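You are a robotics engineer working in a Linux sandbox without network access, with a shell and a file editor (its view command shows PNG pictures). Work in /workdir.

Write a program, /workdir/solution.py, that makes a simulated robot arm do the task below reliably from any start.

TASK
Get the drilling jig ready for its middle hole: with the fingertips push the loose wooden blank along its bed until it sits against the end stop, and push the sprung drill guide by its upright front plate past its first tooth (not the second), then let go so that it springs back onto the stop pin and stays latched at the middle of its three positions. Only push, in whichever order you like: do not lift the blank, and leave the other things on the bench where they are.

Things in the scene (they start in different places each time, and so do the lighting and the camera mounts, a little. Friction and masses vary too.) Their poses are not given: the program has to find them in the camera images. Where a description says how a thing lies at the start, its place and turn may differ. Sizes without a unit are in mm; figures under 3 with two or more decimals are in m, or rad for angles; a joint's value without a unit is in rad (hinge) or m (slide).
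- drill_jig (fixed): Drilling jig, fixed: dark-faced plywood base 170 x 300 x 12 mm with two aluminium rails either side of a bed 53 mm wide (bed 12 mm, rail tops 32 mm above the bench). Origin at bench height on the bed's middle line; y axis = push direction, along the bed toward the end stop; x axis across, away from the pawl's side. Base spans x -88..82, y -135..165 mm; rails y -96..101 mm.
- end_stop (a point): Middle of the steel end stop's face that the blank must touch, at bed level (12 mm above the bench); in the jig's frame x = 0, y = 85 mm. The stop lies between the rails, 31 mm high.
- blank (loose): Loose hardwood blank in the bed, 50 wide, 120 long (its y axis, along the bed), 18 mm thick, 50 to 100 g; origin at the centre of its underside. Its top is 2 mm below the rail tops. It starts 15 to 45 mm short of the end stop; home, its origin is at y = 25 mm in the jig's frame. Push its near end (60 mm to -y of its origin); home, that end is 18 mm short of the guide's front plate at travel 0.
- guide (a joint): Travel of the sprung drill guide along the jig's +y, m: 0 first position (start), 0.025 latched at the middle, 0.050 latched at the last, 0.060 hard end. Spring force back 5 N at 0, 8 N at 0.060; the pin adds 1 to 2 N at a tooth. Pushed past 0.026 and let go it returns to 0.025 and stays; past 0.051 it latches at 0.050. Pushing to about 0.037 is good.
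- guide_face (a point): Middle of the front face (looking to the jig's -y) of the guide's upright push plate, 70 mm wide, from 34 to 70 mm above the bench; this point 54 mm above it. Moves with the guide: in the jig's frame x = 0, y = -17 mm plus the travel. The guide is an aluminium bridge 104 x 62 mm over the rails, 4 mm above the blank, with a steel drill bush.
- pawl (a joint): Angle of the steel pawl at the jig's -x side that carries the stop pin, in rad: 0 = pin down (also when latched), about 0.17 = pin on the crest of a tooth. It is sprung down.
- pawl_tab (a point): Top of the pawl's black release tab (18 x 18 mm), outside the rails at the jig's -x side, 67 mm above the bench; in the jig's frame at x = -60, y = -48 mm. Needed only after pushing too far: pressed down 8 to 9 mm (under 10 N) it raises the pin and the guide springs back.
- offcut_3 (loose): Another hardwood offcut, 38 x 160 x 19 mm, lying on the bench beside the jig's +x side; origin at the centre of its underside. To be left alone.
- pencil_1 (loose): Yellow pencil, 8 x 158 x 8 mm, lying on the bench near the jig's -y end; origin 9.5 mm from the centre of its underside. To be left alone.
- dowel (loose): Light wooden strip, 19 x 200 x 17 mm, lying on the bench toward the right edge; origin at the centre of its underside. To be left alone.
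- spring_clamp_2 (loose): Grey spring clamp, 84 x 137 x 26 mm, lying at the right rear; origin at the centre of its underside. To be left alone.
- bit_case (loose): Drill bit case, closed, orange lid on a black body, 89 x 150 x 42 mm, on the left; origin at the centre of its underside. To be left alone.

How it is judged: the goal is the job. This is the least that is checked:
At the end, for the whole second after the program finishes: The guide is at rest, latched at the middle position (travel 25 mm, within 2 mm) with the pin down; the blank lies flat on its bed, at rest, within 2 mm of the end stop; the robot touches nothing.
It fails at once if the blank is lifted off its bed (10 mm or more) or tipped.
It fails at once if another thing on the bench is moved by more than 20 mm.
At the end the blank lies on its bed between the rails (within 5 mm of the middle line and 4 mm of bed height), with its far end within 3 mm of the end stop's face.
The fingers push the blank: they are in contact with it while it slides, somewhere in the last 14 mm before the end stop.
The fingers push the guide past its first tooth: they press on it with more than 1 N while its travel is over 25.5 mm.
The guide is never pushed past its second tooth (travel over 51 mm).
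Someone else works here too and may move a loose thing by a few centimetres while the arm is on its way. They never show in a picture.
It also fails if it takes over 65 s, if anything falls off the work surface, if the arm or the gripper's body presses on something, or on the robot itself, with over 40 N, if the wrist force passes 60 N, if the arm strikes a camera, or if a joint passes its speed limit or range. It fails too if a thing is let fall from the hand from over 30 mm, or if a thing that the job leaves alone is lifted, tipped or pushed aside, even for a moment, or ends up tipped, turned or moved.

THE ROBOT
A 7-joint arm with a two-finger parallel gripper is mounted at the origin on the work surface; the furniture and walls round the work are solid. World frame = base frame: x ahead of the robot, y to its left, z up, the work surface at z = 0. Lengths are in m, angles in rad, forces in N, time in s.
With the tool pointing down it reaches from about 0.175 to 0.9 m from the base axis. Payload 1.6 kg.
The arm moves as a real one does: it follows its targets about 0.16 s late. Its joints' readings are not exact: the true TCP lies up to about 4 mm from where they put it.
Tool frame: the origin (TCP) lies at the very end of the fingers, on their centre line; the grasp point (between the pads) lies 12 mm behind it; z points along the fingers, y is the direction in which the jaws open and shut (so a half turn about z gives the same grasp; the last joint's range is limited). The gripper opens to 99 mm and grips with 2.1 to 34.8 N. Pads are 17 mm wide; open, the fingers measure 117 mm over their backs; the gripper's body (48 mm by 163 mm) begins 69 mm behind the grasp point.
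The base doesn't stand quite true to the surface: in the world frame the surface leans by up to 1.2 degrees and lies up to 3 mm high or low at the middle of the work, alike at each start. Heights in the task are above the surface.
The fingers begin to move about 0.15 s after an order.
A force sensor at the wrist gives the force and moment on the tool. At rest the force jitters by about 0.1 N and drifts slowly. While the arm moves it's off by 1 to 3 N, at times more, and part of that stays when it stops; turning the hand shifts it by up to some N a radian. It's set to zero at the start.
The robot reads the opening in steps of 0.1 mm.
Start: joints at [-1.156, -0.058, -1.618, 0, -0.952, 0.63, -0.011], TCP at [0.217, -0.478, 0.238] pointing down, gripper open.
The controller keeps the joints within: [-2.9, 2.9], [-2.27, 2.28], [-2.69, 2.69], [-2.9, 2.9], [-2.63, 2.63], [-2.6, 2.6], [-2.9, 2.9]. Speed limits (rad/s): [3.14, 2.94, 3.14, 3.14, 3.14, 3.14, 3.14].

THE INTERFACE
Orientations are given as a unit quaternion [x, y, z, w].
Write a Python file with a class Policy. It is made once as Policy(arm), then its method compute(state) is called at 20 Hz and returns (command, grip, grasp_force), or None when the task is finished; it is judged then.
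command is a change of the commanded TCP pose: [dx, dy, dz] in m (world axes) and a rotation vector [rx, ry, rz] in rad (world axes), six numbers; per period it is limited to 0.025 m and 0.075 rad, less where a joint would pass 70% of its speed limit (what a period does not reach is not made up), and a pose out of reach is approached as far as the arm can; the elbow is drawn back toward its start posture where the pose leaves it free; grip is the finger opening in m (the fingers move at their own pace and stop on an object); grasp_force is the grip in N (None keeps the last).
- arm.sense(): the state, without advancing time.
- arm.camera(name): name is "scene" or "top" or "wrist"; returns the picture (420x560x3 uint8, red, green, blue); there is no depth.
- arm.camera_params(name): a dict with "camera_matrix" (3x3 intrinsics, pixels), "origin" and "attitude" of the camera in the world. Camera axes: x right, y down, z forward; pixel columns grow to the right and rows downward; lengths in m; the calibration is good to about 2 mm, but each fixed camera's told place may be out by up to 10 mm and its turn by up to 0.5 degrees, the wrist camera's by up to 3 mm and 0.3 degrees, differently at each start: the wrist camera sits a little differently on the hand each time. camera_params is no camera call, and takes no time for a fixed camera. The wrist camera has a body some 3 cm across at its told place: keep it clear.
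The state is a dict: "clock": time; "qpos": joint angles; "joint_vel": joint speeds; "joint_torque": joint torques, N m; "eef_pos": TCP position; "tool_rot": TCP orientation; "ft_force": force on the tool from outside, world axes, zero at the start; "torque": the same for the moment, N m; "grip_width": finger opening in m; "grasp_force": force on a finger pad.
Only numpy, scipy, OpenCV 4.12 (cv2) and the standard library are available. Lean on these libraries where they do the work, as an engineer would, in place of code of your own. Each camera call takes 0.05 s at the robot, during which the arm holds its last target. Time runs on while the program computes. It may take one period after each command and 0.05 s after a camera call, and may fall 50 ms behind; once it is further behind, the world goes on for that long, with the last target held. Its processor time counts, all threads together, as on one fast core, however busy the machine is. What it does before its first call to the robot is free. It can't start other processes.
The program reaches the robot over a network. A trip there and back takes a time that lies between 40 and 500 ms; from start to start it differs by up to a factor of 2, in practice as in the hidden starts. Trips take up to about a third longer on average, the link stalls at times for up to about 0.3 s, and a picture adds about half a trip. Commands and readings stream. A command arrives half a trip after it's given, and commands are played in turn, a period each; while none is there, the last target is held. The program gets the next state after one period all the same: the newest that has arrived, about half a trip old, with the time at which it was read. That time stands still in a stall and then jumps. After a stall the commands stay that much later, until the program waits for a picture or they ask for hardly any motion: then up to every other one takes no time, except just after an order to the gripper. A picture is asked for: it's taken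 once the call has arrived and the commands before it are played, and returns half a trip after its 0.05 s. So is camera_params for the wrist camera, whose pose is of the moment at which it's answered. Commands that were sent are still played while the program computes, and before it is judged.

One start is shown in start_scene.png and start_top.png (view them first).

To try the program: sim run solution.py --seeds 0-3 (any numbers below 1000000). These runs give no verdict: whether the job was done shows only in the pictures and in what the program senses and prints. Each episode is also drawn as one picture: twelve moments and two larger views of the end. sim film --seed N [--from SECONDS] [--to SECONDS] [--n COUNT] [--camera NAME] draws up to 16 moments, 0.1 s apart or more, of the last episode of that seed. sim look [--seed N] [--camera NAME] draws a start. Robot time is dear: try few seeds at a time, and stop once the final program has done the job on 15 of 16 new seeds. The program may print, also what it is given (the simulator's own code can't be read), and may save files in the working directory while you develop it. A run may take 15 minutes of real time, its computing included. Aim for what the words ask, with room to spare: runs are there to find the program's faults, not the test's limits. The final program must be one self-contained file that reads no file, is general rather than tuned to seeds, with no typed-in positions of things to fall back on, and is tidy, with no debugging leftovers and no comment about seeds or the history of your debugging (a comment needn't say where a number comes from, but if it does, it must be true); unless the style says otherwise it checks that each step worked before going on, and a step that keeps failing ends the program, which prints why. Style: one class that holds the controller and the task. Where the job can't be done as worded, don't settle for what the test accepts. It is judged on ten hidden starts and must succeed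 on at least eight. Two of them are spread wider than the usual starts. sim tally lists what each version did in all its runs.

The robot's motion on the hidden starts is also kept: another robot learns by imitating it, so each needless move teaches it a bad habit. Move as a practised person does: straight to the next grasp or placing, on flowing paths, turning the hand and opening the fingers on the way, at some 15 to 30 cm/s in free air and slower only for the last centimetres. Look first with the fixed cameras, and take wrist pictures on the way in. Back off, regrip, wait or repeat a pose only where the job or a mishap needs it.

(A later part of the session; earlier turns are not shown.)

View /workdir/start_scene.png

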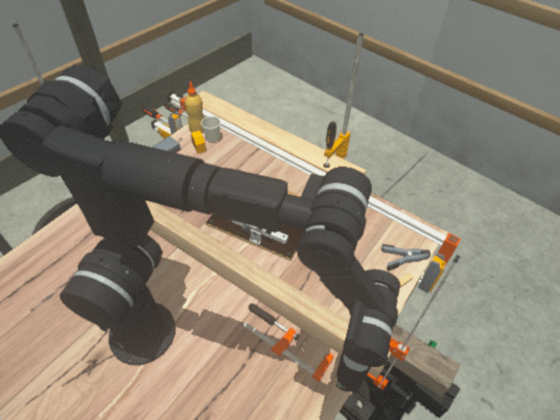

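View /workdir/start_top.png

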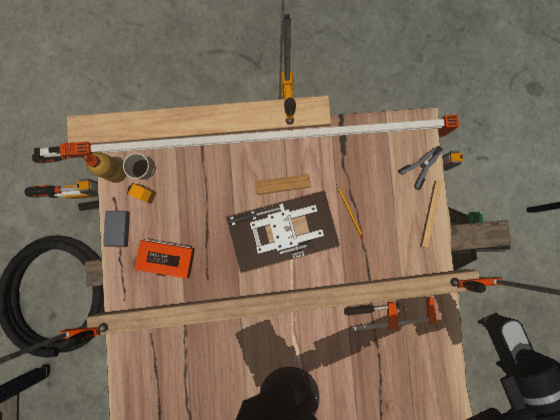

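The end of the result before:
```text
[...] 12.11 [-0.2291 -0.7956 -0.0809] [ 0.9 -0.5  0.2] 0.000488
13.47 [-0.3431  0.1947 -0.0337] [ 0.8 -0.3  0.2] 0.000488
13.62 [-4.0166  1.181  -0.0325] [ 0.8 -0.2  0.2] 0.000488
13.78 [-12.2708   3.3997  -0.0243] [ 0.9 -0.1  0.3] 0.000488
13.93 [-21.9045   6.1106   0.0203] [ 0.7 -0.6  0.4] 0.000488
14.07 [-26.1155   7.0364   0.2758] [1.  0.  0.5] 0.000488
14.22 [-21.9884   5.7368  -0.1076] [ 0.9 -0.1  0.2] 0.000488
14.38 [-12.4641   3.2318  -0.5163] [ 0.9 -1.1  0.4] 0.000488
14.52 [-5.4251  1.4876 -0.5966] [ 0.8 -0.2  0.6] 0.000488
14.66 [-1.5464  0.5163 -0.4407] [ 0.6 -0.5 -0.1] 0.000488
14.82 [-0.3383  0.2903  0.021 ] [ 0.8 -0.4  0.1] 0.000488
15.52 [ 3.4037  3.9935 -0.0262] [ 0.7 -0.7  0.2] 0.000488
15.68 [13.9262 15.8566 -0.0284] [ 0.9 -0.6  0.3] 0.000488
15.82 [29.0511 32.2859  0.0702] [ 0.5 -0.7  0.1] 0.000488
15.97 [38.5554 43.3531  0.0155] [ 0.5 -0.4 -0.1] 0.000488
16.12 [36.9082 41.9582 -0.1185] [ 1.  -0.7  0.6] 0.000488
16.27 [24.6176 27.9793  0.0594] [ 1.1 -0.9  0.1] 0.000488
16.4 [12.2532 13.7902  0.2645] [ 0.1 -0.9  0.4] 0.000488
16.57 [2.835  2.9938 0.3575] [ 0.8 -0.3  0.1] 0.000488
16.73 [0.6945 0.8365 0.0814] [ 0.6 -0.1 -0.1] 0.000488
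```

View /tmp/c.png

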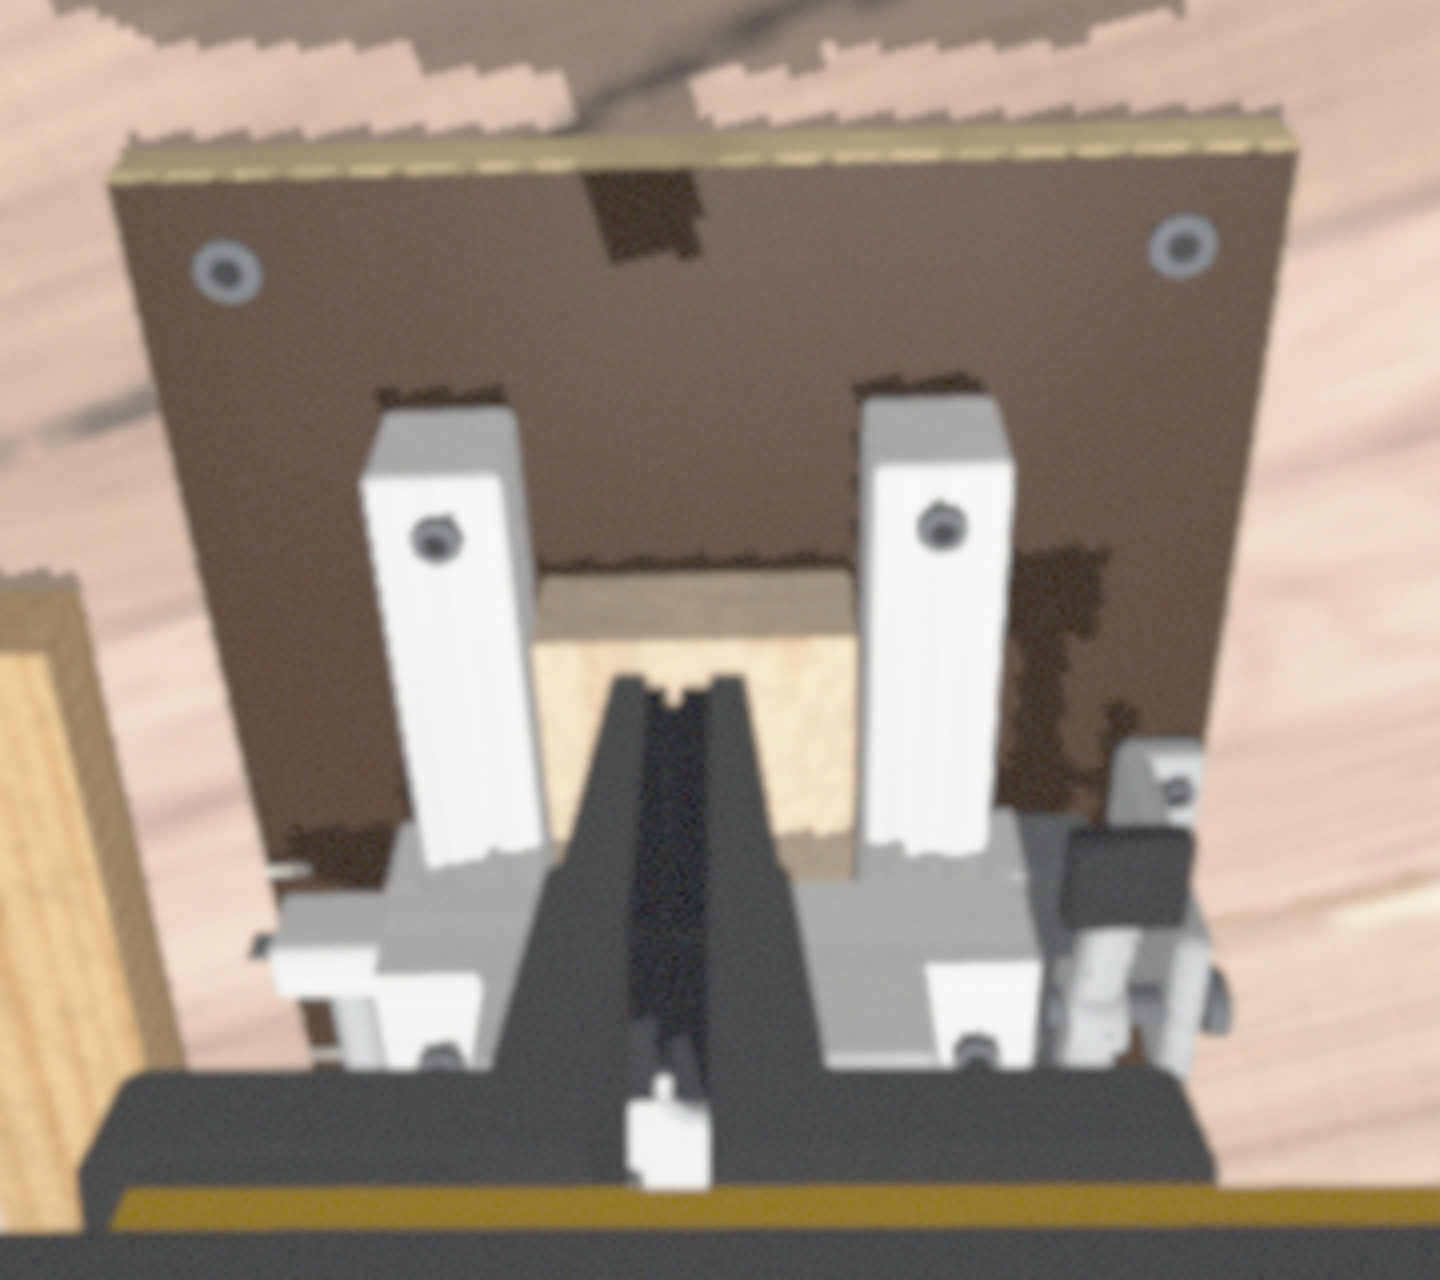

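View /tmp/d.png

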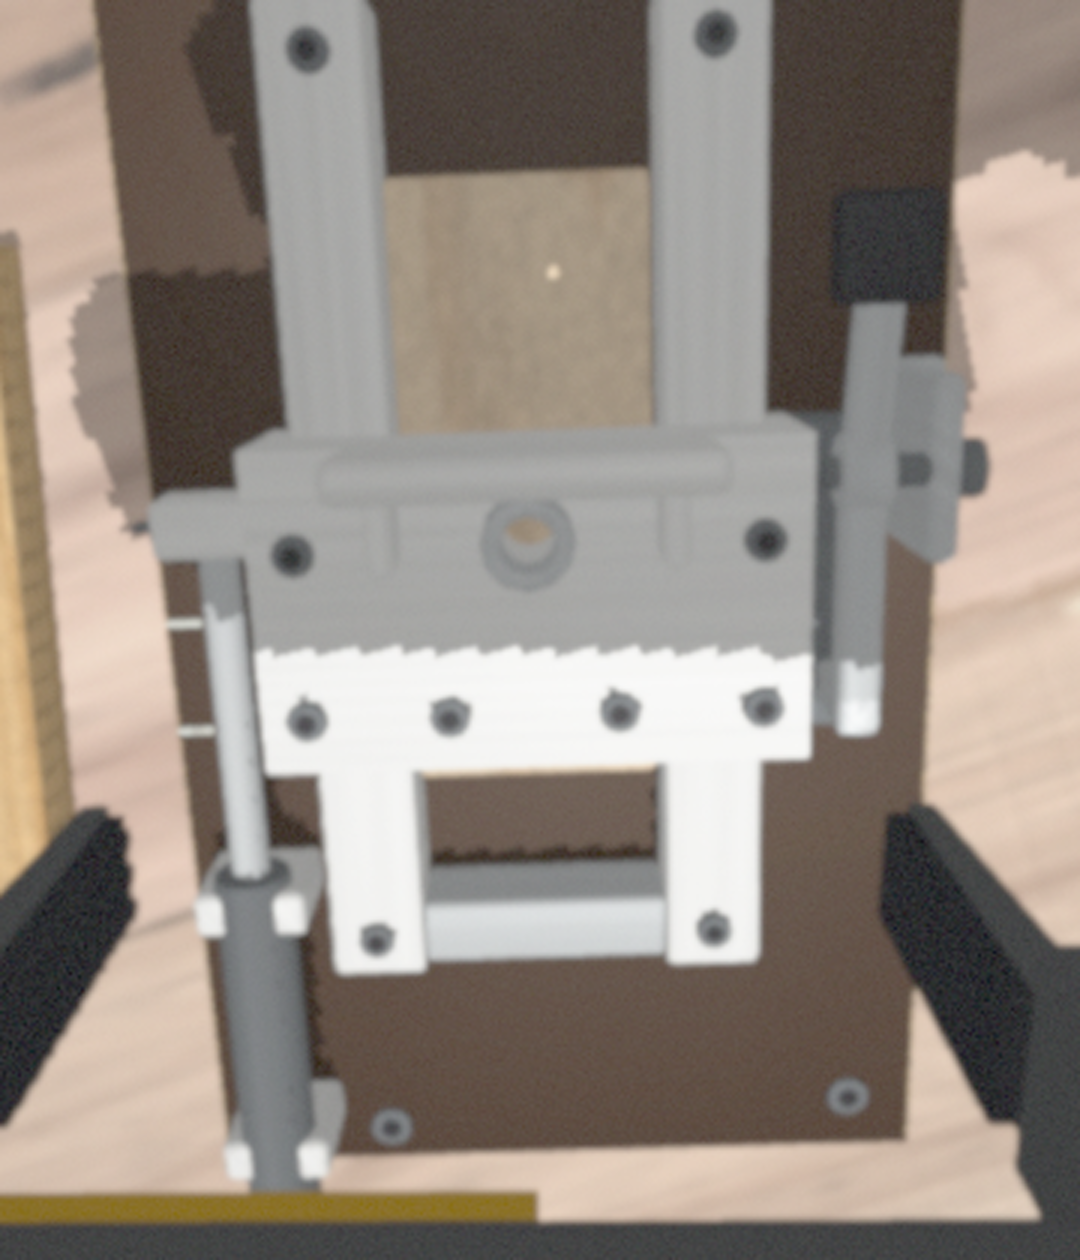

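```bash
cd /workdir; cat > dev/b.py <<'E'
import pickle,numpy as np,cv2
from scipy.spatial.transform import Rotation as R
from scipy.optimize import least_squares
np.set_printoptions(precision=2,suppress=True,linewidth=160)
log,pics=pickle.load(open('dev/p1_5.pkl','rb'))
# hand-picked points in pics[5] (x4 crop at 100,100)
z=lambda u,v:(100+(u+.5)/4-.5,100+(v+.5)/4-.5)
P={(82,-135,12):z(110,186),(-88,-135,12):z(1298,152)}
c=pics[5][2];K=c['camera_matrix'];Rc=R.from_quat(c['attitude'])
def proj(p,X):
    W=R.from_rotvec(p[3:6]).apply(np.array(X)/1e3)+p[:3]
    q=Rc.inv().apply(W-c['origin'])@K.T;return q[:,:2]/q[:,2:]
uv=np.array([z(110,186),z(1298,152),z(364,480),z(1014,463),z(502,475),z(874,466),z(384,409),z(996,395),z(514,406),z(863,398)])
def f(p):
    w=p[6]
    X=[(82,-135,12),(-88,-135,12),(w,-96,32),(-w,-96,32),(26.5,-96,32),(-26.5,-96,32),(w,-96,12),(-w,-96,12),(26.5,-96,12),(-26.5,-96,12)]
    return (proj(p,X)-uv).ravel()
r=least_squares(f,[.528,-.058,0,0,0,-.26,46],x_scale=[1e-3]*6+[1]);print(r.x[:3]*1e3,np.degrees(r.x[3:6]),r.x[6],r.fun)
def bp(i,u,v,ax,val):
    c=pics[i][2];J=R.from_rotvec(r.x[3:6]).inv();o=J.apply(c['origin']-r.x[:3])*1e3;d=J.apply(R.from_quat(c['attitude']).apply(np.linalg.solve(K,[u,v,1])))
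    return o+d*(val-o[ax])/d[ax]
print('blank bottom',bp(5,*z(700,573),2,12),'top',bp(5,*z(700,639),2,30))
print('guide low',bp(5,*z(820,879),1,-17),'top',bp(5,*z(1037,962),1,-17),bp(5,*z(850,1055),1,-17))
y=lambda u,v:(100+(u+.5)/3-.5,(v+.5)/3-.5)
print('rail far',bp(3,*y(337,974),2,32),bp(3,*y(760,962),2,32),'stop',bp(3,*y(545,900),2,31),bp(3,*y(545,958),2,31),'base',bp(3,*y(905,1140),2,12))
for n,p,h in [('cyl',(240,880),40),('cyl',(285,1190),40),('rod',(220,565),40),('pawl',(858,735),60),('tab',(888,245),67)]:print(n,bp(3,*y(*p),2,h))
E
python3 dev/b.py
```

```text
[526.32 -52.74  -7.51] [  0.14  -0.14 -13.3 ] 47.27348808445429 [-0.36 -0.88 -0.08 -0.53 -0.47  0.05  0.23  0.23  0.74  0.41 -0.77  0.38  0.45  0.29 -0.31 -0.09  1.27  0.19 -0.64  0.01]
blank bottom [ -0.5 -63.3  12. ] top [ -0.66 -63.77  30.  ]
guide low [-19.2  -17.    35.89] top [-52.37 -17.    54.22] [-21.76 -17.    70.85]
rail far [ 46.88 103.32  32.  ] [-48.09 103.07  32.  ] stop [-0.33 86.73 31.  ] [  0.06 101.25  31.  ] base [-89.72 167.78  12.  ]
cyl [64.16 75.13 40.  ]
cyl [ 61.37 154.25  40.  ]
rod [61.53  6.48 40.  ]
pawl [-60.23  37.99  60.  ]
tab [-59.57 -49.97  67.  ]
```

```bash
cd /workdir; cat > solution.py <<'E'
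"""Set the drilling jig for its middle hole: blank against the end stop, guide on its first tooth.

The top camera finds the jig, and one wrist picture on the way in gives its exact pose and
the blank's end. The shut fingers, leaning forward, push the blank until the wrist feels the
stop, step up, push the guide over the tooth and draw back. A last picture checks both.

Lengths are in m. "Jig frame" is that of the task: y along the bed, z up from the bench.
"""
import cv2
import numpy as np
from scipy.interpolate import BSpline
from scipy.ndimage import gaussian_filter, gaussian_filter1d, map_coordinates
from scipy.optimize import least_squares
from scipy.spatial.transform import Rotation

PERIOD = 0.05

# The jig, in its own frame.
BED_Z = 0.012
RAIL_Z = 0.032
BLANK_HOME = -0.035         # y of the blank's near end when it touches the stop
GUIDE_FACE = -0.017         # y of the guide's plate at travel 0
GUIDE_UNDERSIDE = 0.034
FIRST_TOOTH = 0.026
LATCHED = 0.025
PUSH_TRAVEL = 0.037
TOLERANCE = 0.002

# Look from above as boxes (x from, x to, y from, y to, brightness), later ones on top.
PLAN = [
    (-0.088, 0.082, -0.135, 0.165, 0.0),        # base
    (-0.025, 0.025, -0.065, 0.055, 0.4),        # blank
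    (-0.0465, -0.0265, -0.096, 0.101, 1.0),     # rails
    (0.0265, 0.0465, -0.096, 0.101, 1.0),
    (-0.0265, 0.0265, 0.085, 0.101, 0.8),       # end stop
    (-0.052, 0.052, -0.017, 0.045, 1.0),        # guide
    (0.057, 0.066, -0.005, 0.075, 0.7),         # spring rod
    (-0.064, -0.056, -0.039, 0.038, 0.7),       # pawl
]
PLAN_CELL = 0.004
PLAN_SIZE = 91

# Outlines against the dark base, seen from the near end: (from, to, toward the bright side).
EDGES = [
    ((-0.082, -0.135, BED_Z), (0.076, -0.135, BED_Z), (0, -1, 0)),
    ((0.082, -0.130, BED_Z), (0.082, -0.030, BED_Z), (1, 0, 0)),
    ((-0.088, -0.130, BED_Z), (-0.088, -0.040, BED_Z), (-1, 0, 0)),
    ((0.0465, -0.092, RAIL_Z), (0.0465, -0.035, RAIL_Z), (-1, 0, 0)),
    ((-0.0465, -0.092, RAIL_Z), (-0.0465, -0.035, RAIL_Z), (1, 0, 0)),
    ((0.030, -0.096, BED_Z), (0.043, -0.096, BED_Z), (0, 1, 0)),
    ((-0.043, -0.096, BED_Z), (-0.030, -0.096, BED_Z), (0, 1, 0)),
]
EDGE_SAMPLES = 16
HAND_ROW = 350              # the hand fills the wrist picture below this row

# The hand, in the jig frame: fingers down and leaning forward, the wrist camera behind them.
HAND = Rotation.from_matrix([[0, 1, 0], [1, 0, 0], [0, 0, -1]]) * Rotation.from_euler("y", 15, degrees=True)
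TIP_AHEAD = 0.007           # the fingertips' pushing edge lies this far ahead of the TCP
VIEW_POINT = (0.0, -0.125, 0.100)
CHECK_POINT = (0.0, -0.040, 0.085)
BLANK_PUSH_Z = 0.021
GUIDE_PUSH_Z = 0.049

FREE_SPEED = 0.28
PUSH_SPEED = 0.06
FEEL_SPEED = 0.003
ACCELERATION = 0.6
STOP_FORCE = 10.0
CRASH_FORCE = 30.0
ATTEMPTS = 3


class Policy:
    def __init__(self, arm):
        self.arm = arm
        self.plans = [(yaw, self.draw_plan(yaw)) for yaw in np.radians(np.arange(-180, 180, 4))]
        self.edge_points = np.vstack([np.linspace(a, b, EDGE_SAMPLES) for a, b, _ in EDGES])
        self.edge_sides = np.repeat([side for _, _, side in EDGES], EDGE_SAMPLES, axis=0)

        self.state = arm.sense()
        self.target_pos = self.state["eef_pos"].copy()
        self.target_rot = Rotation.from_quat(self.state["tool_rot"])
        self.jig_pos = self.jig_rot = self.wrist_mount = None
        self.steps = self.task()

    def compute(self, state):
        self.state = state
        try:
            pos, rot = next(self.steps)
        except StopIteration:
            return None
        except RuntimeError as error:
            print(f"Stopped: {error}")
            return None
        command = np.r_[pos - self.target_pos, (rot * self.target_rot.inv()).as_rotvec()]
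        self.target_pos, self.target_rot = pos, rot
        return command, 0.0, 20.0

    # ---------------------------------------------------------------- task

    def task(self):
        self.find_jig()
        self.read_wrist_mount()
        yield from self.approach()
        yield from self.hold(2)
        picture, camera = self.wrist_picture()
        self.search_jig(picture, camera)
        self.fit_jig(picture, camera)
        blank_end, travel = self.read_bed(picture, camera)
        print(self.jig_pos, self.jig_rot.as_rotvec(degrees=True), blank_end, travel)
        yield from self.push_blank(blank_end)
        yield from self.push_guide()
        yield from self.hold(2)
        picture, camera = self.wrist_picture()
        print(self.read_bed(picture, camera))
        self.fit_jig(picture, camera)
        print(self.jig_pos, self.jig_rot.as_rotvec(degrees=True), self.read_bed(picture, camera))

    def approach(self):
        start, goal = self.target_pos, self.to_world(VIEW_POINT)
        bend = start + (goal - start) * (0.3, 0.65, 0.0)
        yield from self.glide([bend, goal], [FREE_SPEED, FREE_SPEED], self.jig_rot * HAND)

    def push_blank(self, blank_end):
        touch, home = blank_end - TIP_AHEAD, BLANK_HOME - TIP_AHEAD
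        land = touch - 0.02
        path = [(0, land - 0.015, BLANK_PUSH_Z), (0, land + 0.015, BLANK_PUSH_Z), (0, home - 0.005, BLANK_PUSH_Z)]
        yield from self.glide(self.to_world(path), [0.12, PUSH_SPEED, PUSH_SPEED], self.jig_rot * HAND)
        ahead = self.jig_rot.apply((0, 1, 0))
        while -self.state["ft_force"] @ ahead < STOP_FORCE and self.to_jig(self.target_pos)[1] < home + 0.01:
            yield self.target_pos + ahead * FEEL_SPEED * PERIOD, self.target_rot
        yield from self.hold(20)

    def push_guide(self):
        y = self.to_jig(self.state["eef_pos"])[1]
        face = GUIDE_FACE - TIP_AHEAD
        path = [(0, y - 0.008, BLANK_PUSH_Z), (0, y - 0.008, GUIDE_PUSH_Z), (0, face, GUIDE_PUSH_Z),
                (0, face + PUSH_TRAVEL, GUIDE_PUSH_Z)]
        yield from self.glide(self.to_world(path), [0.1, 0.1, PUSH_SPEED, PUSH_SPEED])
        path = [(0, face + 0.015, GUIDE_PUSH_Z), (0, face, GUIDE_PUSH_Z), CHECK_POINT]
        yield from self.glide(self.to_world(path), [PUSH_SPEED, 0.15, 0.15])

    # ---------------------------------------------------------------- motion

    def to_world(self, points):
        return self.jig_rot.apply(points) + self.jig_pos

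    def to_jig(self, points):
        return self.jig_rot.inv().apply(points - self.jig_pos)

    def hold(self, periods):
        for _ in range(periods):
            yield self.target_pos, self.target_rot

    def glide(self, corners, speeds, rot=None):
        """Follow the corners, rounded off, at up to their speeds, turning the hand to rot on the way."""
        control = np.c_[np.vstack([self.target_pos, corners]), np.r_[speeds[0], speeds]]
        degree = min(2, len(corners))
        knots = np.r_[np.zeros(degree), np.linspace(0, 1, len(control) - degree + 1), np.ones(degree)]
        curve = BSpline(knots, control, degree)(np.linspace(0, 1, 200))
        points, limit = curve[:, :3], curve[:, 3]
        arc = np.r_[0, np.cumsum(np.linalg.norm(np.diff(points, axis=0), axis=1))]
        limit[[0, -1]] = 0.0
        speed = np.sqrt(np.min(limit ** 2 + 2 * ACCELERATION * np.abs(arc[:, None] - arc), axis=1))
        times = np.r_[0, np.cumsum(2 * np.diff(arc) / (speed[1:] + speed[:-1]))]
        start_rot = self.target_rot
        turn = np.zeros(3) if rot is None else (rot * start_rot.inv()).as_rotvec()
        for t in np.linspace(0, times[-1], int(np.ceil(times[-1] / PERIOD)) + 1)[1:]:
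            pos = np.array([np.interp(t, times, axis) for axis in points.T])
            yield pos, Rotation.from_rotvec(turn * np.interp(t, times, arc) / arc[-1]) * start_rot

    # ---------------------------------------------------------------- vision

    @staticmethod
    def projection(matrix, origin, attitude):
        return matrix @ attitude.inv().as_matrix() @ np.c_[np.eye(3), -origin]

    @staticmethod
    def project(camera, points):
        rays = points @ camera[:, :3].T + camera[:, 3]
        return rays[..., :2] / rays[..., 2:]

    @staticmethod
    def sample(image, pixels):
        """The image at the given pixels; NaN outside it."""
        return map_coordinates(image, [pixels[..., 1], pixels[..., 0]], order=1, cval=np.nan)

    @staticmethod
    def draw_plan(yaw):
        """Template of the jig from above (zero mean, unit norm) and the base's footprint."""
        axis = (np.arange(3 * PLAN_SIZE) - (3 * PLAN_SIZE - 1) / 2) * PLAN_CELL / 3
        wx, wy = np.meshgrid(axis, axis)
        x, y = np.cos(yaw) * wx + np.sin(yaw) * wy, np.cos(yaw) * wy - np.sin(yaw) * wx
        plan = np.full(x.shape, np.nan, np.float32)
        for x0, x1, y0, y1, brightness in PLAN:
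            plan[(x > x0) & (x < x1) & (y > y0) & (y < y1)] = brightness
        layers = np.dstack([np.nan_to_num(plan - np.nanmean(plan)), np.isfinite(plan)])
        plan, footprint = cv2.split(cv2.resize(layers, (PLAN_SIZE, PLAN_SIZE), interpolation=cv2.INTER_AREA))
        return plan / np.linalg.norm(plan), footprint

    def find_jig(self):
        """Rough jig pose: match its plan, at every turn, to the top picture of the arm's reach."""
        params = self.arm.camera_params("top")
        camera = self.projection(params["camera_matrix"], params["origin"], Rotation.from_quat(params["attitude"]))
        corner = np.array([0.05, -0.7])
        cell_to_world = np.array([[PLAN_CELL, 0, corner[0]], [0, PLAN_CELL, corner[1]], [0, 0, RAIL_Z], [0, 0, 1]])
        for _ in range(ATTEMPTS):
            blue = self.arm.camera("top")[..., 2].astype(np.float32)
            bench = cv2.warpPerspective(blue, camera @ cell_to_world, (240, 350),
                                        flags=cv2.INTER_LINEAR | cv2.WARP_INVERSE_MAP, borderMode=cv2.BORDER_REPLICATE)
            peaks = [cv2.minMaxLoc(cv2.matchTemplate(bench, plan, cv2.TM_CCORR))[1::2] for _, (plan, _) in self.plans]
            best = np.argmax([score for score, _ in peaks])
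            (score, (col, row)), (yaw, (_, footprint)) = peaks[best], self.plans[best]
            patch = bench[row:row + PLAN_SIZE, col:col + PLAN_SIZE]
            spread = np.sqrt(np.sum(footprint * (patch - np.average(patch, weights=footprint)) ** 2))
            if score > 0.65 * spread:
                self.jig_pos = np.r_[corner + (np.array([col, row]) + PLAN_SIZE // 2) * PLAN_CELL, 0.0]
                self.jig_rot = Rotation.from_euler("z", yaw)
                return
        raise RuntimeError("the top camera does not show the jig")

    def read_wrist_mount(self):
        """Note, while the arm is at rest, where the wrist camera sits on the hand."""
        params = self.arm.camera_params("wrist")
        to_tool = self.target_rot.inv()
        self.wrist_mount = (params["camera_matrix"], to_tool.apply(params["origin"] - self.target_pos),
                            to_tool * Rotation.from_quat(params["attitude"]))

    def wrist_picture(self):
        """The part of the wrist picture that the hand's body leaves free, and its projection matrix."""
        picture = self.arm.camera("wrist")[:HAND_ROW].astype(np.float32)
        self.state = self.arm.sense()
        matrix, offset, attitude = self.wrist_mount
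        tool = Rotation.from_quat(self.state["tool_rot"])
        return picture, self.projection(matrix, self.state["eef_pos"] + tool.apply(offset), tool * attitude)

    def search_jig(self, picture, camera):
        """Take the shift and turn of the jig at which its outlines show the most contrast."""
        shade = gaussian_filter(np.log(picture.mean(axis=2) + 10), 1.5)
        steps = np.arange(-0.033, 0.034, 0.003)
        shifts = np.stack(np.meshgrid(steps, steps, [0.0]), axis=-1).reshape(-1, 3)
        points, sides = self.edge_points[1::2], 0.003 * self.edge_sides[1::2]
        candidates = []
        for turn in np.radians([-4, -2, 0, 2, 4]):
            rot = Rotation.from_euler("z", turn) * self.jig_rot
            bright, dark = (self.sample(shade, self.project(camera, rot.apply(p) + self.jig_pos + shifts[:, None]))
                            for p in (points + sides, points - sides))
            scores = np.nansum(np.clip(bright - dark, -0.7, 0.7), axis=1)
            candidates.append((scores.max(), self.jig_pos + shifts[scores.argmax()], rot))
        _, self.jig_pos, self.jig_rot = max(candidates, key=lambda candidate: candidate[0])

    def fit_jig(self, picture, camera):
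        """Refine the jig's pose in all six axes on its outlines; True if they fit the picture."""
        grey = gaussian_filter(picture.mean(axis=2), 0.7)
        along = np.cross(self.edge_sides, (0, 0, 1))
        pos, rot = self.jig_pos, self.jig_rot
        spread = np.r_[0.01, 0.01, 0.01, np.radians([0.7, 0.7, 3.0])]

        def pixels(change, points):
            return self.project(camera, (Rotation.from_rotvec(change[3:]) * rot).apply(points) + pos + change[:3])

        def residuals(change, points, found, normals):
            return np.r_[np.sum((pixels(change, points) - found) * normals, axis=1), change / spread]

        change = np.zeros(6)
        for reach in (10, 5, 3):
            expected = pixels(change, self.edge_points)
            normals = (pixels(change, self.edge_points + 0.001 * along) - expected)[:, ::-1] * (1, -1)
            outward = pixels(change, self.edge_points + 0.001 * self.edge_sides) - expected
            normals *= (np.sign(np.sum(normals * outward, axis=1)) / np.linalg.norm(normals, axis=1))[:, None]
            offsets = np.arange(-reach, reach + 0.01, 0.2)
            lines = expected[:, None] + offsets[:, None] * normals[:, None]
            rise = self.sample(grey, lines + normals[:, None]) - self.sample(grey, lines - normals[:, None])
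            seen = rise.max(axis=1) > 8
            found = lines[seen, rise[seen].argmax(axis=1)]
            fit = least_squares(residuals, change, args=(self.edge_points[seen], found, normals[seen]),
                                loss="cauchy", x_scale=spread, max_nfev=15)
            change = fit.x
        self.last_fit = (seen.sum(), np.sum(np.abs(fit.fun[:-6]) < 1.2), np.median(np.abs(fit.fun[:-6])))
        print(self.last_fit)
        self.jig_pos, self.jig_rot = pos + change[:3], Rotation.from_rotvec(change[3:]) * rot
        return True

    def wood_profile(self, picture, camera, ys, z):
        """Log of the yellowness along the bed at height z, from the strips the fingers leave free."""
        grid = np.stack(np.meshgrid(np.linspace(-0.022, 0.022, 23), ys, [z]), axis=-1).reshape(-1, 3)
        yellow = gaussian_filter(picture[..., 1] - picture[..., 2], 1.0)
        strips = self.sample(yellow, self.project(camera, self.to_world(grid))).reshape(len(ys), -1)
        return np.percentile(strips, 80, axis=1)

    def read_bed(self, picture, camera):
        """The y of the blank's near end and the guide's travel."""
        ys = np.arange(-0.128, 0.045, 0.00025)
        out = []
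        for z, sign in ((BED_Z, 1), (GUIDE_UNDERSIDE, -1)):
            w = np.log(np.maximum(self.wood_profile(picture, camera, ys, z), 0) + 8)
            slope = sign * gaussian_filter1d(w, 4, order=1)
            if sign < 0:
                slope[ys < -0.025] = 0
            out.append(ys[np.nanargmax(slope)])
        return out[0], out[1] - GUIDE_FACE
E
cat > dev/off.py <<'E'
import sys,pickle,time,numpy as np,cv2
sys.path.insert(0,'/workdir')
import solution as S
from scipy.spatial.transform import Rotation as R
np.set_printoptions(precision=4,suppress=True,linewidth=160)
log,pics=pickle.load(open('dev/p1_5.pkl','rb'))
class A:
    i=0
    def sense(s): return pics[s.i][3]
    def camera(s,n): return pics[s.i][1]
    def camera_params(s,n): return pics[s.i][2]
a=A();p=S.Policy(a);t=time.time();p.find_jig();print(p.jig_pos,time.time()-t);a.i=1;p.read_wrist_mount()
j=p.jig_pos,p.jig_rot
for i in (2,5,8,9):
    a.i=i;p.jig_pos,p.jig_rot=j
    pic,cam=p.wrist_picture();t=time.time();p.search_jig(pic,cam);t1=time.time();p.fit_jig(pic,cam);print(i,p.jig_pos,p.jig_rot.as_rotvec(degrees=True),p.read_bed(pic,cam),t1-t,time.time()-t1)
# clamp and beam heights
def ray(i,u,v):
    c=pics[i][2];d=R.from_quat(c['attitude']).apply(np.linalg.solve(c['camera_matrix'],[u,v,1]));return c['origin'],d/np.linalg.norm(d)
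def tri(*rs):
    A=sum(np.eye(3)-np.outer(d,d) for o,d in rs);b=sum((np.eye(3)-np.outer(d,d))@o for o,d in rs);return np.linalg.solve(A,b)
print('pad',tri(ray(0,468,278),ray(6,368,325)),'handle',tri(ray(0,497,284),ray(6,381,290)),'bar',tri(ray(0,511,277),ray(6,410,335)))
E
python3 dev/off.py
```

```text
[ 0.53  -0.056  0.   ] 0.0932765007019043
(np.int64(107), np.int64(105), np.float64(0.4830605057709119))
2 [ 0.5258 -0.0521 -0.0052] [  1.3615  -0.0512 -12.8617] (np.float64(-0.06424999999999995), np.float64(-0.111)) 0.03351759910583496 0.05572676658630371
(np.int64(112), np.int64(109), np.float64(0.3704191483605142))
5 [ 0.5261 -0.0533 -0.0053] [  0.5283  -0.067  -13.2407] (np.float64(-0.06424999999999995), np.float64(-0.0009999999999999037)) 0.031445980072021484 0.03941845893859863
(np.int64(106), np.int64(103), np.float64(0.3553142372634973))
8 [ 0.5268 -0.0533 -0.0047] [  0.2823  -0.116  -13.2269] (np.float64(-0.06399999999999995), np.float64(0.0017500000000000987)) 0.03197002410888672 0.038576602935791016
(np.int64(93), np.int64(91), np.float64(0.37933847429156836))
9 [ 0.5263 -0.0537 -0.0044] [  1.1506  -0.1842 -13.1845] (np.float64(-0.06399999999999995), np.float64(0.001000000000000098)) 0.028748512268066406 0.03943920135498047
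pad [ 0.3437 -0.4454  0.0845] handle [ 0.3459 -0.4493  0.2645] bar [ 0.3535 -0.5361  0.1458]
```

```bash
cd /workdir; mkdir -p dev/logs; cat > dev/wrap.txt <<'E'

import pickle as _pk, os as _os
_P=Policy
class _Arm:
    def __init__(s,a): s.a=a; s.calls=[]
    def _c(s,f,*x):
        r=getattr(s.a,f)(*x); s.calls.append((f,x,r)); return r
    def sense(s): return s._c('sense')
    def camera(s,n): return s._c('camera',n)
    def camera_params(s,n): return s._c('camera_params',n)
class Policy(_P):
    def __init__(s,arm):
        s._log=[]; super().__init__(_Arm(arm))
    def compute(s,st):
        r=super().compute(st)
        s._log.append((st,s.target_pos.copy(),s.jig_pos,None if s.jig_rot is None else s.jig_rot.as_quat()))
        if r is None:
            n='/workdir/dev/logs/%03d_%d.pkl'%(len(_os.listdir('/workdir/dev/logs')),_os.getpid()); print(n)
            _pk.dump((s._log,s.arm.calls),open(n,'wb'))
        return r
E
cat > dev/show.py <<'E'
import sys,pickle,numpy as np
from scipy.spatial.transform import Rotation as R
np.set_printoptions(precision=1,suppress=True,linewidth=160,floatmode='fixed')
log,calls=pickle.load(open(sys.argv[1],'rb'))
jp,jr=log[len(log)*2//3][2],R.from_quat(log[len(log)*2//3][3]).inv()
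for st,t,_,_ in log[int(sys.argv[2]):]:
    print('%.2f'%st['clock'],jr.apply(t-jp)*1e3,jr.apply(st['eef_pos']-jp)*1e3,jr.apply(st['ft_force']))
E
cat solution.py dev/wrap.txt > dev/run.py; sim run dev/run.py --seeds 0; python3 dev/show.py dev/logs/000* 38
```

```text
seed 0: ran (10.92 s, 0.06 s of it while the program computed)
  peaks (forces smoothed over 0.04 s; joint_speed as a share of its limit): {'wrist_N': 13.98, 'joint_speed': 0.26}
  printed:
    (np.int64(112), np.int64(109), np.float64(0.3855575409638907))
    [ 0.52928195 -0.05254059 -0.00582465] [  0.45940045  -0.12129727 -13.48885425] -0.06374999999999995 -0.002499999999999905
    (np.float64(-0.03624999999999992), np.float64(0.02500000000000012))
    (np.int64(96), np.int64(93), np.float64(0.3886826526229779))
    [ 0.52410609 -0.05429229 -0.00324987] [  1.20566743  -0.03500875 -13.13950096] (np.float64(-0.03449999999999992), np.float64(0.02600000000000012))
    /workdir/dev/logs/000_1327.pkl
seed 0 drawn, picture: /workdir/pics/film_3_0.png
1 run
2.36 [   0.6 -131.0  110.4] [ -51.2 -181.3  152.3] [-0.1  0.1 -0.2]
2.40 [   3.0 -128.9  108.4] [ -44.3 -174.0  146.9] [ 0.7 -0.1 -0.6]
2.45 [   4.0 -128.1  107.6] [ -36.4 -165.7  140.4] [ 0.5  0.7 -0.2]
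2.50 [   4.9 -127.3  106.9] [ -29.1 -158.0  134.2] [ 0.5 -0.1 -0.4]
2.54 [   4.9 -127.3  106.9] [ -23.4 -152.2  129.3] [-0.3 -0.4  0.2]
2.60 [   4.9 -127.3  106.9] [ -16.4 -145.2  123.1] [ 0.8 -0.7 -0.3]
2.65 [   4.8 -127.0  105.8] [ -11.2 -140.1  118.5] [ 1.2  0.0 -0.0]
3.10 [   4.7 -126.5  103.9] [   4.8 -127.9  108.0] [1.1 0.2 0.1]
3.17 [   4.5 -125.6  100.4] [   4.9 -127.8  107.9] [ 1.0 -0.1 -0.1]
3.22 [   4.2 -124.3   95.4] [   4.9 -127.8  107.8] [ 1.1 -0.3  0.2]
3.27 [   3.9 -122.8   89.6] [   4.9 -127.7  107.6] [ 1.1 -0.1  0.3]
3.32 [   3.6 -121.2   83.9] [   4.9 -127.6  107.4] [ 1.0 -0.3  0.2]
3.37 [   3.2 -119.6   78.2] [   5.0 -127.6  107.2] [ 0.8 -0.5  0.3]
3.42 [   2.9 -117.9   72.5] [   5.4 -127.5  106.8] [ 0.5 -0.4  0.6]
3.47 [   2.6 -116.2   66.9] [   5.8 -127.3  105.8] [ 0.4 -0.1  0.8]
3.52 [   2.3 -114.4   61.4] [   6.0 -126.8  103.7] [0.8 0.1 0.4]
3.56 [   2.0 -112.5   55.9] [   5.8 -126.0  100.8] [ 1.3 -0.9  0.4]
3.62 [   1.7 -110.6   50.5] [   5.1 -124.3   94.5] [ 0.6 -0.8 -0.4]
3.67 [   1.4 -108.5   45.2] [   4.5 -123.0   89.9] [ 0.5 -0.3  0.3]
3.70 [   1.1 -106.3   40.0] [   3.9 -121.9   86.1] [ 0.9 -0.5  0.5]
3.77 [   0.8 -104.0   35.1] [   3.0 -119.7   78.5] [ 1.0 -0.6  0.5]
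3.81 [   0.5 -101.4   30.4] [   2.7 -118.3   73.9] [ 1.1 -0.5 -0.1]
3.87 [  0.3 -98.4  26.1] [   2.4 -116.4   67.7] [ 1.0 -0.0 -0.0]
3.92 [  0.1 -94.9  22.6] [   2.3 -114.7   62.5] [ 0.9  0.0 -0.3]
3.98 [  0.0 -90.6  21.0] [   2.0 -112.6   56.3] [ 0.7 -0.4  0.1]
4.02 [ -0.0 -86.3  21.0] [   1.8 -111.0   51.9] [0.3 0.5 0.6]
4.07 [ -0.0 -82.4  21.0] [   1.5 -109.0   46.7] [ 0.8 -0.5  1.0]
4.12 [ -0.0 -78.7  21.0] [   1.2 -106.8   41.6] [ 1.4 -0.8  0.4]
4.17 [  0.0 -75.1  21.0] [   0.9 -104.4   36.7] [ 0.8 -0.9  0.1]
4.22 [  0.0 -71.7  21.0] [   0.5 -101.3   31.3] [ 1.4 -0.9  0.4]
4.27 [  0.0 -68.4  21.0] [  0.2 -98.7  27.9] [ 1.2 -0.9  0.1]
4.32 [ -0.0 -65.2  21.0] [ -0.3 -95.2  24.6] [ 0.7 -0.3 -0.3]
4.37 [  0.0 -62.1  21.0] [ -0.6 -91.3  22.6] [ 0.1 -0.4 -0.6]
4.42 [ -0.0 -59.0  21.0] [ -0.6 -87.4  21.6] [ 0.1 -0.1 -0.1]
4.45 [  0.0 -56.0  21.0] [ -0.4 -84.8  21.3] [ 1.1  0.0 -0.4]
4.49 [  0.0 -53.0  21.0] [ -0.2 -81.7  21.2] [0.9 0.1 0.1]
4.57 [  0.0 -50.0  21.0] [  0.3 -76.4  21.4] [ 1.1 -0.2 -0.3]
4.61 [  0.0 -47.8  21.0] [  0.4 -73.6  21.5] [ 0.7 -0.2  0.1]
4.67 [  0.0 -47.0  21.0] [  0.5 -69.7  21.6] [ 0.8 -0.9 -0.4]
4.72 [  0.0 -46.9  21.0] [  0.4 -66.4  21.6] [ 0.8 -0.7  0.4]
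4.78 [ -0.0 -46.7  21.0] [  0.4 -62.8  21.5] [ 0.7 -1.2  0.5]
4.83 [ -0.0 -46.6  21.0] [  0.4 -59.7  21.4] [ 1.0 -0.6  0.2]
4.86 [ -0.0 -46.4  21.0] [  0.4 -57.7  21.3] [ 1.1 -1.1  0.4]
4.92 [ -0.0 -46.3  21.0] [  0.3 -53.7  21.3] [ 1.0 -0.2  0.7]
4.97 [ -0.0 -46.1  21.0] [  0.2 -51.6  21.2] [ 0.8 -0.5  0.6]
5.01 [ -0.0 -46.0  21.0] [  0.1 -49.9  21.2] [ 1.0 -0.6  0.4]
5.07 [ -0.0 -45.8  21.0] [  0.1 -48.4  21.2] [ 0.6 -2.6  0.9]
5.12 [ -0.0 -45.7  21.0] [  0.1 -48.2  21.2] [-0.7 -5.4  2.4]
5.15 [ -0.0 -45.5  21.0] [  0.2 -48.2  21.2] [-0.8 -5.9  2.3]
5.22 [ -0.0 -45.4  21.0] [  0.2 -48.2  21.2] [-0.9 -6.8  3.1]
5.25 [ -0.0 -45.2  21.0] [  0.2 -48.1  21.1] [-1.1 -7.3  3.2]
5.31 [ -0.0 -45.1  21.0] [  0.2 -48.1  21.1] [-1.1 -7.6  3.3]
5.37 [ -0.0 -44.9  21.0] [  0.2 -48.1  21.1] [-1.2 -7.9  3.6]
5.42 [ -0.0 -44.8  21.0] [  0.2 -48.1  21.1] [-1.4 -8.3  3.6]
5.46 [ -0.0 -44.6  21.0] [  0.2 -48.1  21.1] [-1.5 -8.8  3.8]
5.52 [ -0.0 -44.5  21.0] [  0.2 -48.1  21.1] [-1.6 -9.3  4.0]
5.58 [ -0.0 -44.3  21.0] [  0.2 -48.0  21.1] [-1.7 -9.6  4.0]
5.61 [ -0.0 -44.2  21.0] [  0.2 -48.0  21.1] [-1.7 -9.8  4.3]
5.67 [ -0.0 -44.2  21.0] [  0.2 -48.0  21.1] [ -1.8 -10.3   4.5]
5.72 [ -0.0 -44.2  21.0] [  0.2 -48.0  21.1] [ -1.9 -10.7   4.4]
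5.77 [ -0.0 -44.2  21.0] [  0.2 -48.0  21.1] [ -2.0 -11.1   4.5]
5.82 [ -0.0 -44.2  21.0] [  0.2 -48.0  21.1] [ -2.1 -11.4   4.7]
5.87 [ -0.0 -44.2  21.0] [  0.2 -48.0  21.1] [ -2.2 -11.9   4.9]
5.92 [ -0.0 -44.2  21.0] [  0.2 -47.9  21.1] [ -2.3 -12.3   5.1]
5.97 [ -0.0 -44.2  21.0] [  0.2 -47.9  21.1] [ -2.3 -12.6   5.2]
6.01 [ -0.0 -44.2  21.0] [  0.2 -47.9  21.1] [ -2.5 -12.6   5.1]
6.07 [ -0.0 -44.2  21.0] [  0.2 -47.9  21.1] [ -2.5 -12.7   5.2]
6.12 [ -0.0 -44.2  21.0] [  0.2 -47.9  21.1] [ -2.5 -12.8   5.1]
6.16 [ -0.0 -44.2  21.0] [  0.2 -47.9  21.1] [ -2.5 -12.8   5.2]
6.22 [ -0.0 -44.2  21.0] [  0.2 -47.9  21.1] [ -2.6 -12.8   5.1]
6.24 [ -0.0 -44.2  21.0] [  0.2 -47.9  21.1] [ -2.6 -12.7   5.1]
6.33 [ -0.0 -44.2  21.0] [  0.2 -47.9  21.1] [ -2.6 -12.9   5.3]
6.36 [ -0.0 -44.2  21.0] [  0.2 -47.9  21.1] [ -2.6 -12.8   5.2]
6.42 [ -0.0 -44.2  21.0] [  0.2 -47.9  21.1] [ -2.7 -12.7   5.2]
6.47 [ -0.0 -44.2  21.0] [  0.2 -47.9  21.1] [ -2.8 -12.8   5.4]
6.52 [ -0.0 -44.2  21.0] [  0.3 -47.9  21.1] [ -2.7 -12.8   5.4]
6.55 [ -0.0 -44.2  21.0] [  0.3 -47.9  21.1] [ -2.7 -12.8   5.4]
6.59 [ -0.0 -44.2  21.0] [  0.2 -47.9  21.1] [ -2.8 -12.7   5.3]
6.67 [ -0.0 -44.9  21.0] [  0.3 -47.9  21.1] [ -2.8 -12.8   5.4]
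6.70 [ -0.0 -47.0  21.2] [  0.3 -47.9  21.1] [ -2.8 -12.7   5.4]
6.77 [ -0.0 -50.4  22.4] [  0.3 -47.9  21.1] [ -2.8 -12.8   5.5]
6.82 [ -0.0 -53.8  25.7] [  0.3 -47.9  21.1] [ -2.8 -12.7   5.4]
6.87 [  0.0 -55.5  30.3] [  0.3 -47.9  21.1] [ -2.9 -12.8   5.5]
6.90 [ -0.0 -55.9  35.1] [  0.3 -47.9  21.1] [ -3.0 -12.9   5.6]
6.97 [  0.0 -55.3  40.0] [  0.3 -47.9  21.1] [ -2.8 -12.5   5.4]
7.01 [ -0.0 -53.1  44.2] [  0.3 -48.0  21.1] [ -2.2 -11.4   5.0]
7.07 [ -0.0 -49.5  47.1] [  0.3 -48.2  21.2] [-0.4 -5.3  1.5]
7.12 [ -0.0 -45.4  48.5] [  0.1 -48.6  21.5] [ 0.7 -0.2 -0.1]
7.16 [ -0.0 -41.3  49.0] [ -0.5 -49.3  22.4] [0.9 0.6 0.6]
7.22 [ -0.0 -37.4  49.0] [ -1.0 -51.4  25.7] [ 0.8  0.0 -0.4]
7.26 [  0.0 -33.7  49.0] [ -0.8 -52.4  28.2] [ 0.6  0.0 -0.5]
7.32 [ -0.0 -30.2  49.0] [ -0.2 -53.6  33.5] [ 1.0 -0.4  0.1]
7.37 [ -0.0 -26.8  49.0] [  0.4 -53.5  38.4] [ 1.0 -0.4  0.5]
7.40 [ -0.0 -23.4  49.0] [  0.9 -52.8  41.4] [ 0.8 -0.6  1.1]
7.46 [  0.0 -20.2  49.0] [  1.4 -50.2  45.6] [ 0.8 -0.1  0.5]
7.52 [ -0.0 -17.0  49.0] [  1.5 -46.3  48.1] [ 0.9 -0.1  0.4]
7.58 [  0.0 -13.9  49.0] [  1.4 -42.0  49.4] [ 1.2  0.0 -0.1]
7.62 [ -0.0 -10.8  49.0] [  1.1 -38.8  49.7] [ 0.9 -0.2  0.1]
7.65 [-0.0 -7.7 49.0] [  0.8 -36.4  49.6] [ 0.6 -0.5  0.2]
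7.72 [-0.0 -4.7 49.0] [  0.2 -31.6  49.0] [ 0.8  0.0 -0.1]
7.77 [ 0.0 -1.7 49.0] [  0.0 -28.7  48.8] [-0.2 -5.8  5.7]
7.82 [-0.0  1.3 49.0] [  0.1 -26.0  48.9] [-0.1 -7.8  2.8]
7.87 [ 0.0  4.2 49.0] [  0.1 -23.2  48.9] [-0.0 -8.3  3.7]
7.92 [-0.0  7.2 49.0] [  0.0 -19.8  48.9] [-0.4 -8.2  4.1]
7.97 [-0.0 10.1 49.0] [  0.0 -16.8  48.9] [-0.7 -9.3  3.9]
8.02 [-0.0 12.1 49.0] [  0.0 -14.4  48.9] [-0.4 -9.5  4.1]
8.06 [ 0.0 13.0 49.0] [  0.0 -12.0  48.9] [-0.3 -9.1  4.1]
8.12 [-0.0 12.3 49.0] [ 0.0 -8.4 48.9] [-0.4 -8.2  4.3]
8.15 [ 0.0 10.2 49.0] [ 0.0 -6.4 48.9] [-0.6 -8.7  4.1]
8.22 [ 0.0  7.3 49.0] [ 0.0 -2.2 48.9] [-0.7 -8.1  4.5]
8.27 [ 0.0  4.4 49.0] [ 0.0  0.7 48.9] [-0.4 -9.4  4.8]
8.31 [ 0.0  1.4 49.0] [ 0.0  2.9 49.0] [-0.6 -9.8  4.9]
8.37 [ 0.0 -1.8 49.0] [ 0.0  5.7 49.0] [ -0.3 -10.0   4.8]
8.42 [ 0.0 -5.1 49.0] [ 0.0  7.5 49.0] [-0.5 -9.1  4.8]
8.47 [-0.0 -8.6 49.0] [ 0.0  8.4 49.0] [-0.1 -8.6  4.3]
8.52 [ -0.0 -12.5  49.0] [ 0.0  8.4 49.0] [-0.1 -7.6  4.0]
8.57 [  0.0 -17.2  49.1] [ 0.1  7.6 49.0] [-0.4 -7.1  3.7]
8.61 [  0.0 -21.8  52.3] [ 0.1  6.3 49.0] [-0.5 -7.2  3.1]
8.66 [  0.0 -25.7  57.4] [ 0.1  4.0 49.0] [-0.5 -7.1  2.4]
8.72 [ -0.0 -29.3  63.2] [ 0.1  1.0 49.0] [-0.2 -6.1  2.6]
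8.76 [ -0.0 -32.6  69.3] [ 0.1 -1.4 49.0] [ 0.6 -5.3  2.4]
8.82 [  0.0 -35.4  74.9] [ 0.0 -5.0 48.9] [-0.0 -4.2  3.1]
8.87 [  0.0 -37.4  79.3] [-0.2 -7.6 48.9] [ 0.7  0.2 -0.0]
8.92 [  0.0 -38.9  82.5] [ -0.7 -10.8  49.0] [ 0.6 -0.1  0.4]
8.97 [ -0.0 -39.7  84.3] [ -1.2 -14.7  49.9] [ 0.6 -1.0  0.3]
9.01 [  0.0 -40.0  85.0] [ -1.4 -18.2  51.7] [ 0.7 -0.3  0.2]
9.06 [  0.0 -40.0  85.0] [ -1.4 -22.4  55.3] [ 0.0 -0.8 -0.1]
9.11 [  0.0 -40.0  85.0] [ -1.0 -26.5  60.4] [ 0.3 -0.7 -0.3]
9.17 [  0.0 -40.0  85.0] [ -0.1 -30.6  67.3] [ 1.1 -0.4  0.0]
```

View /workdir/pics/film_3_0.png

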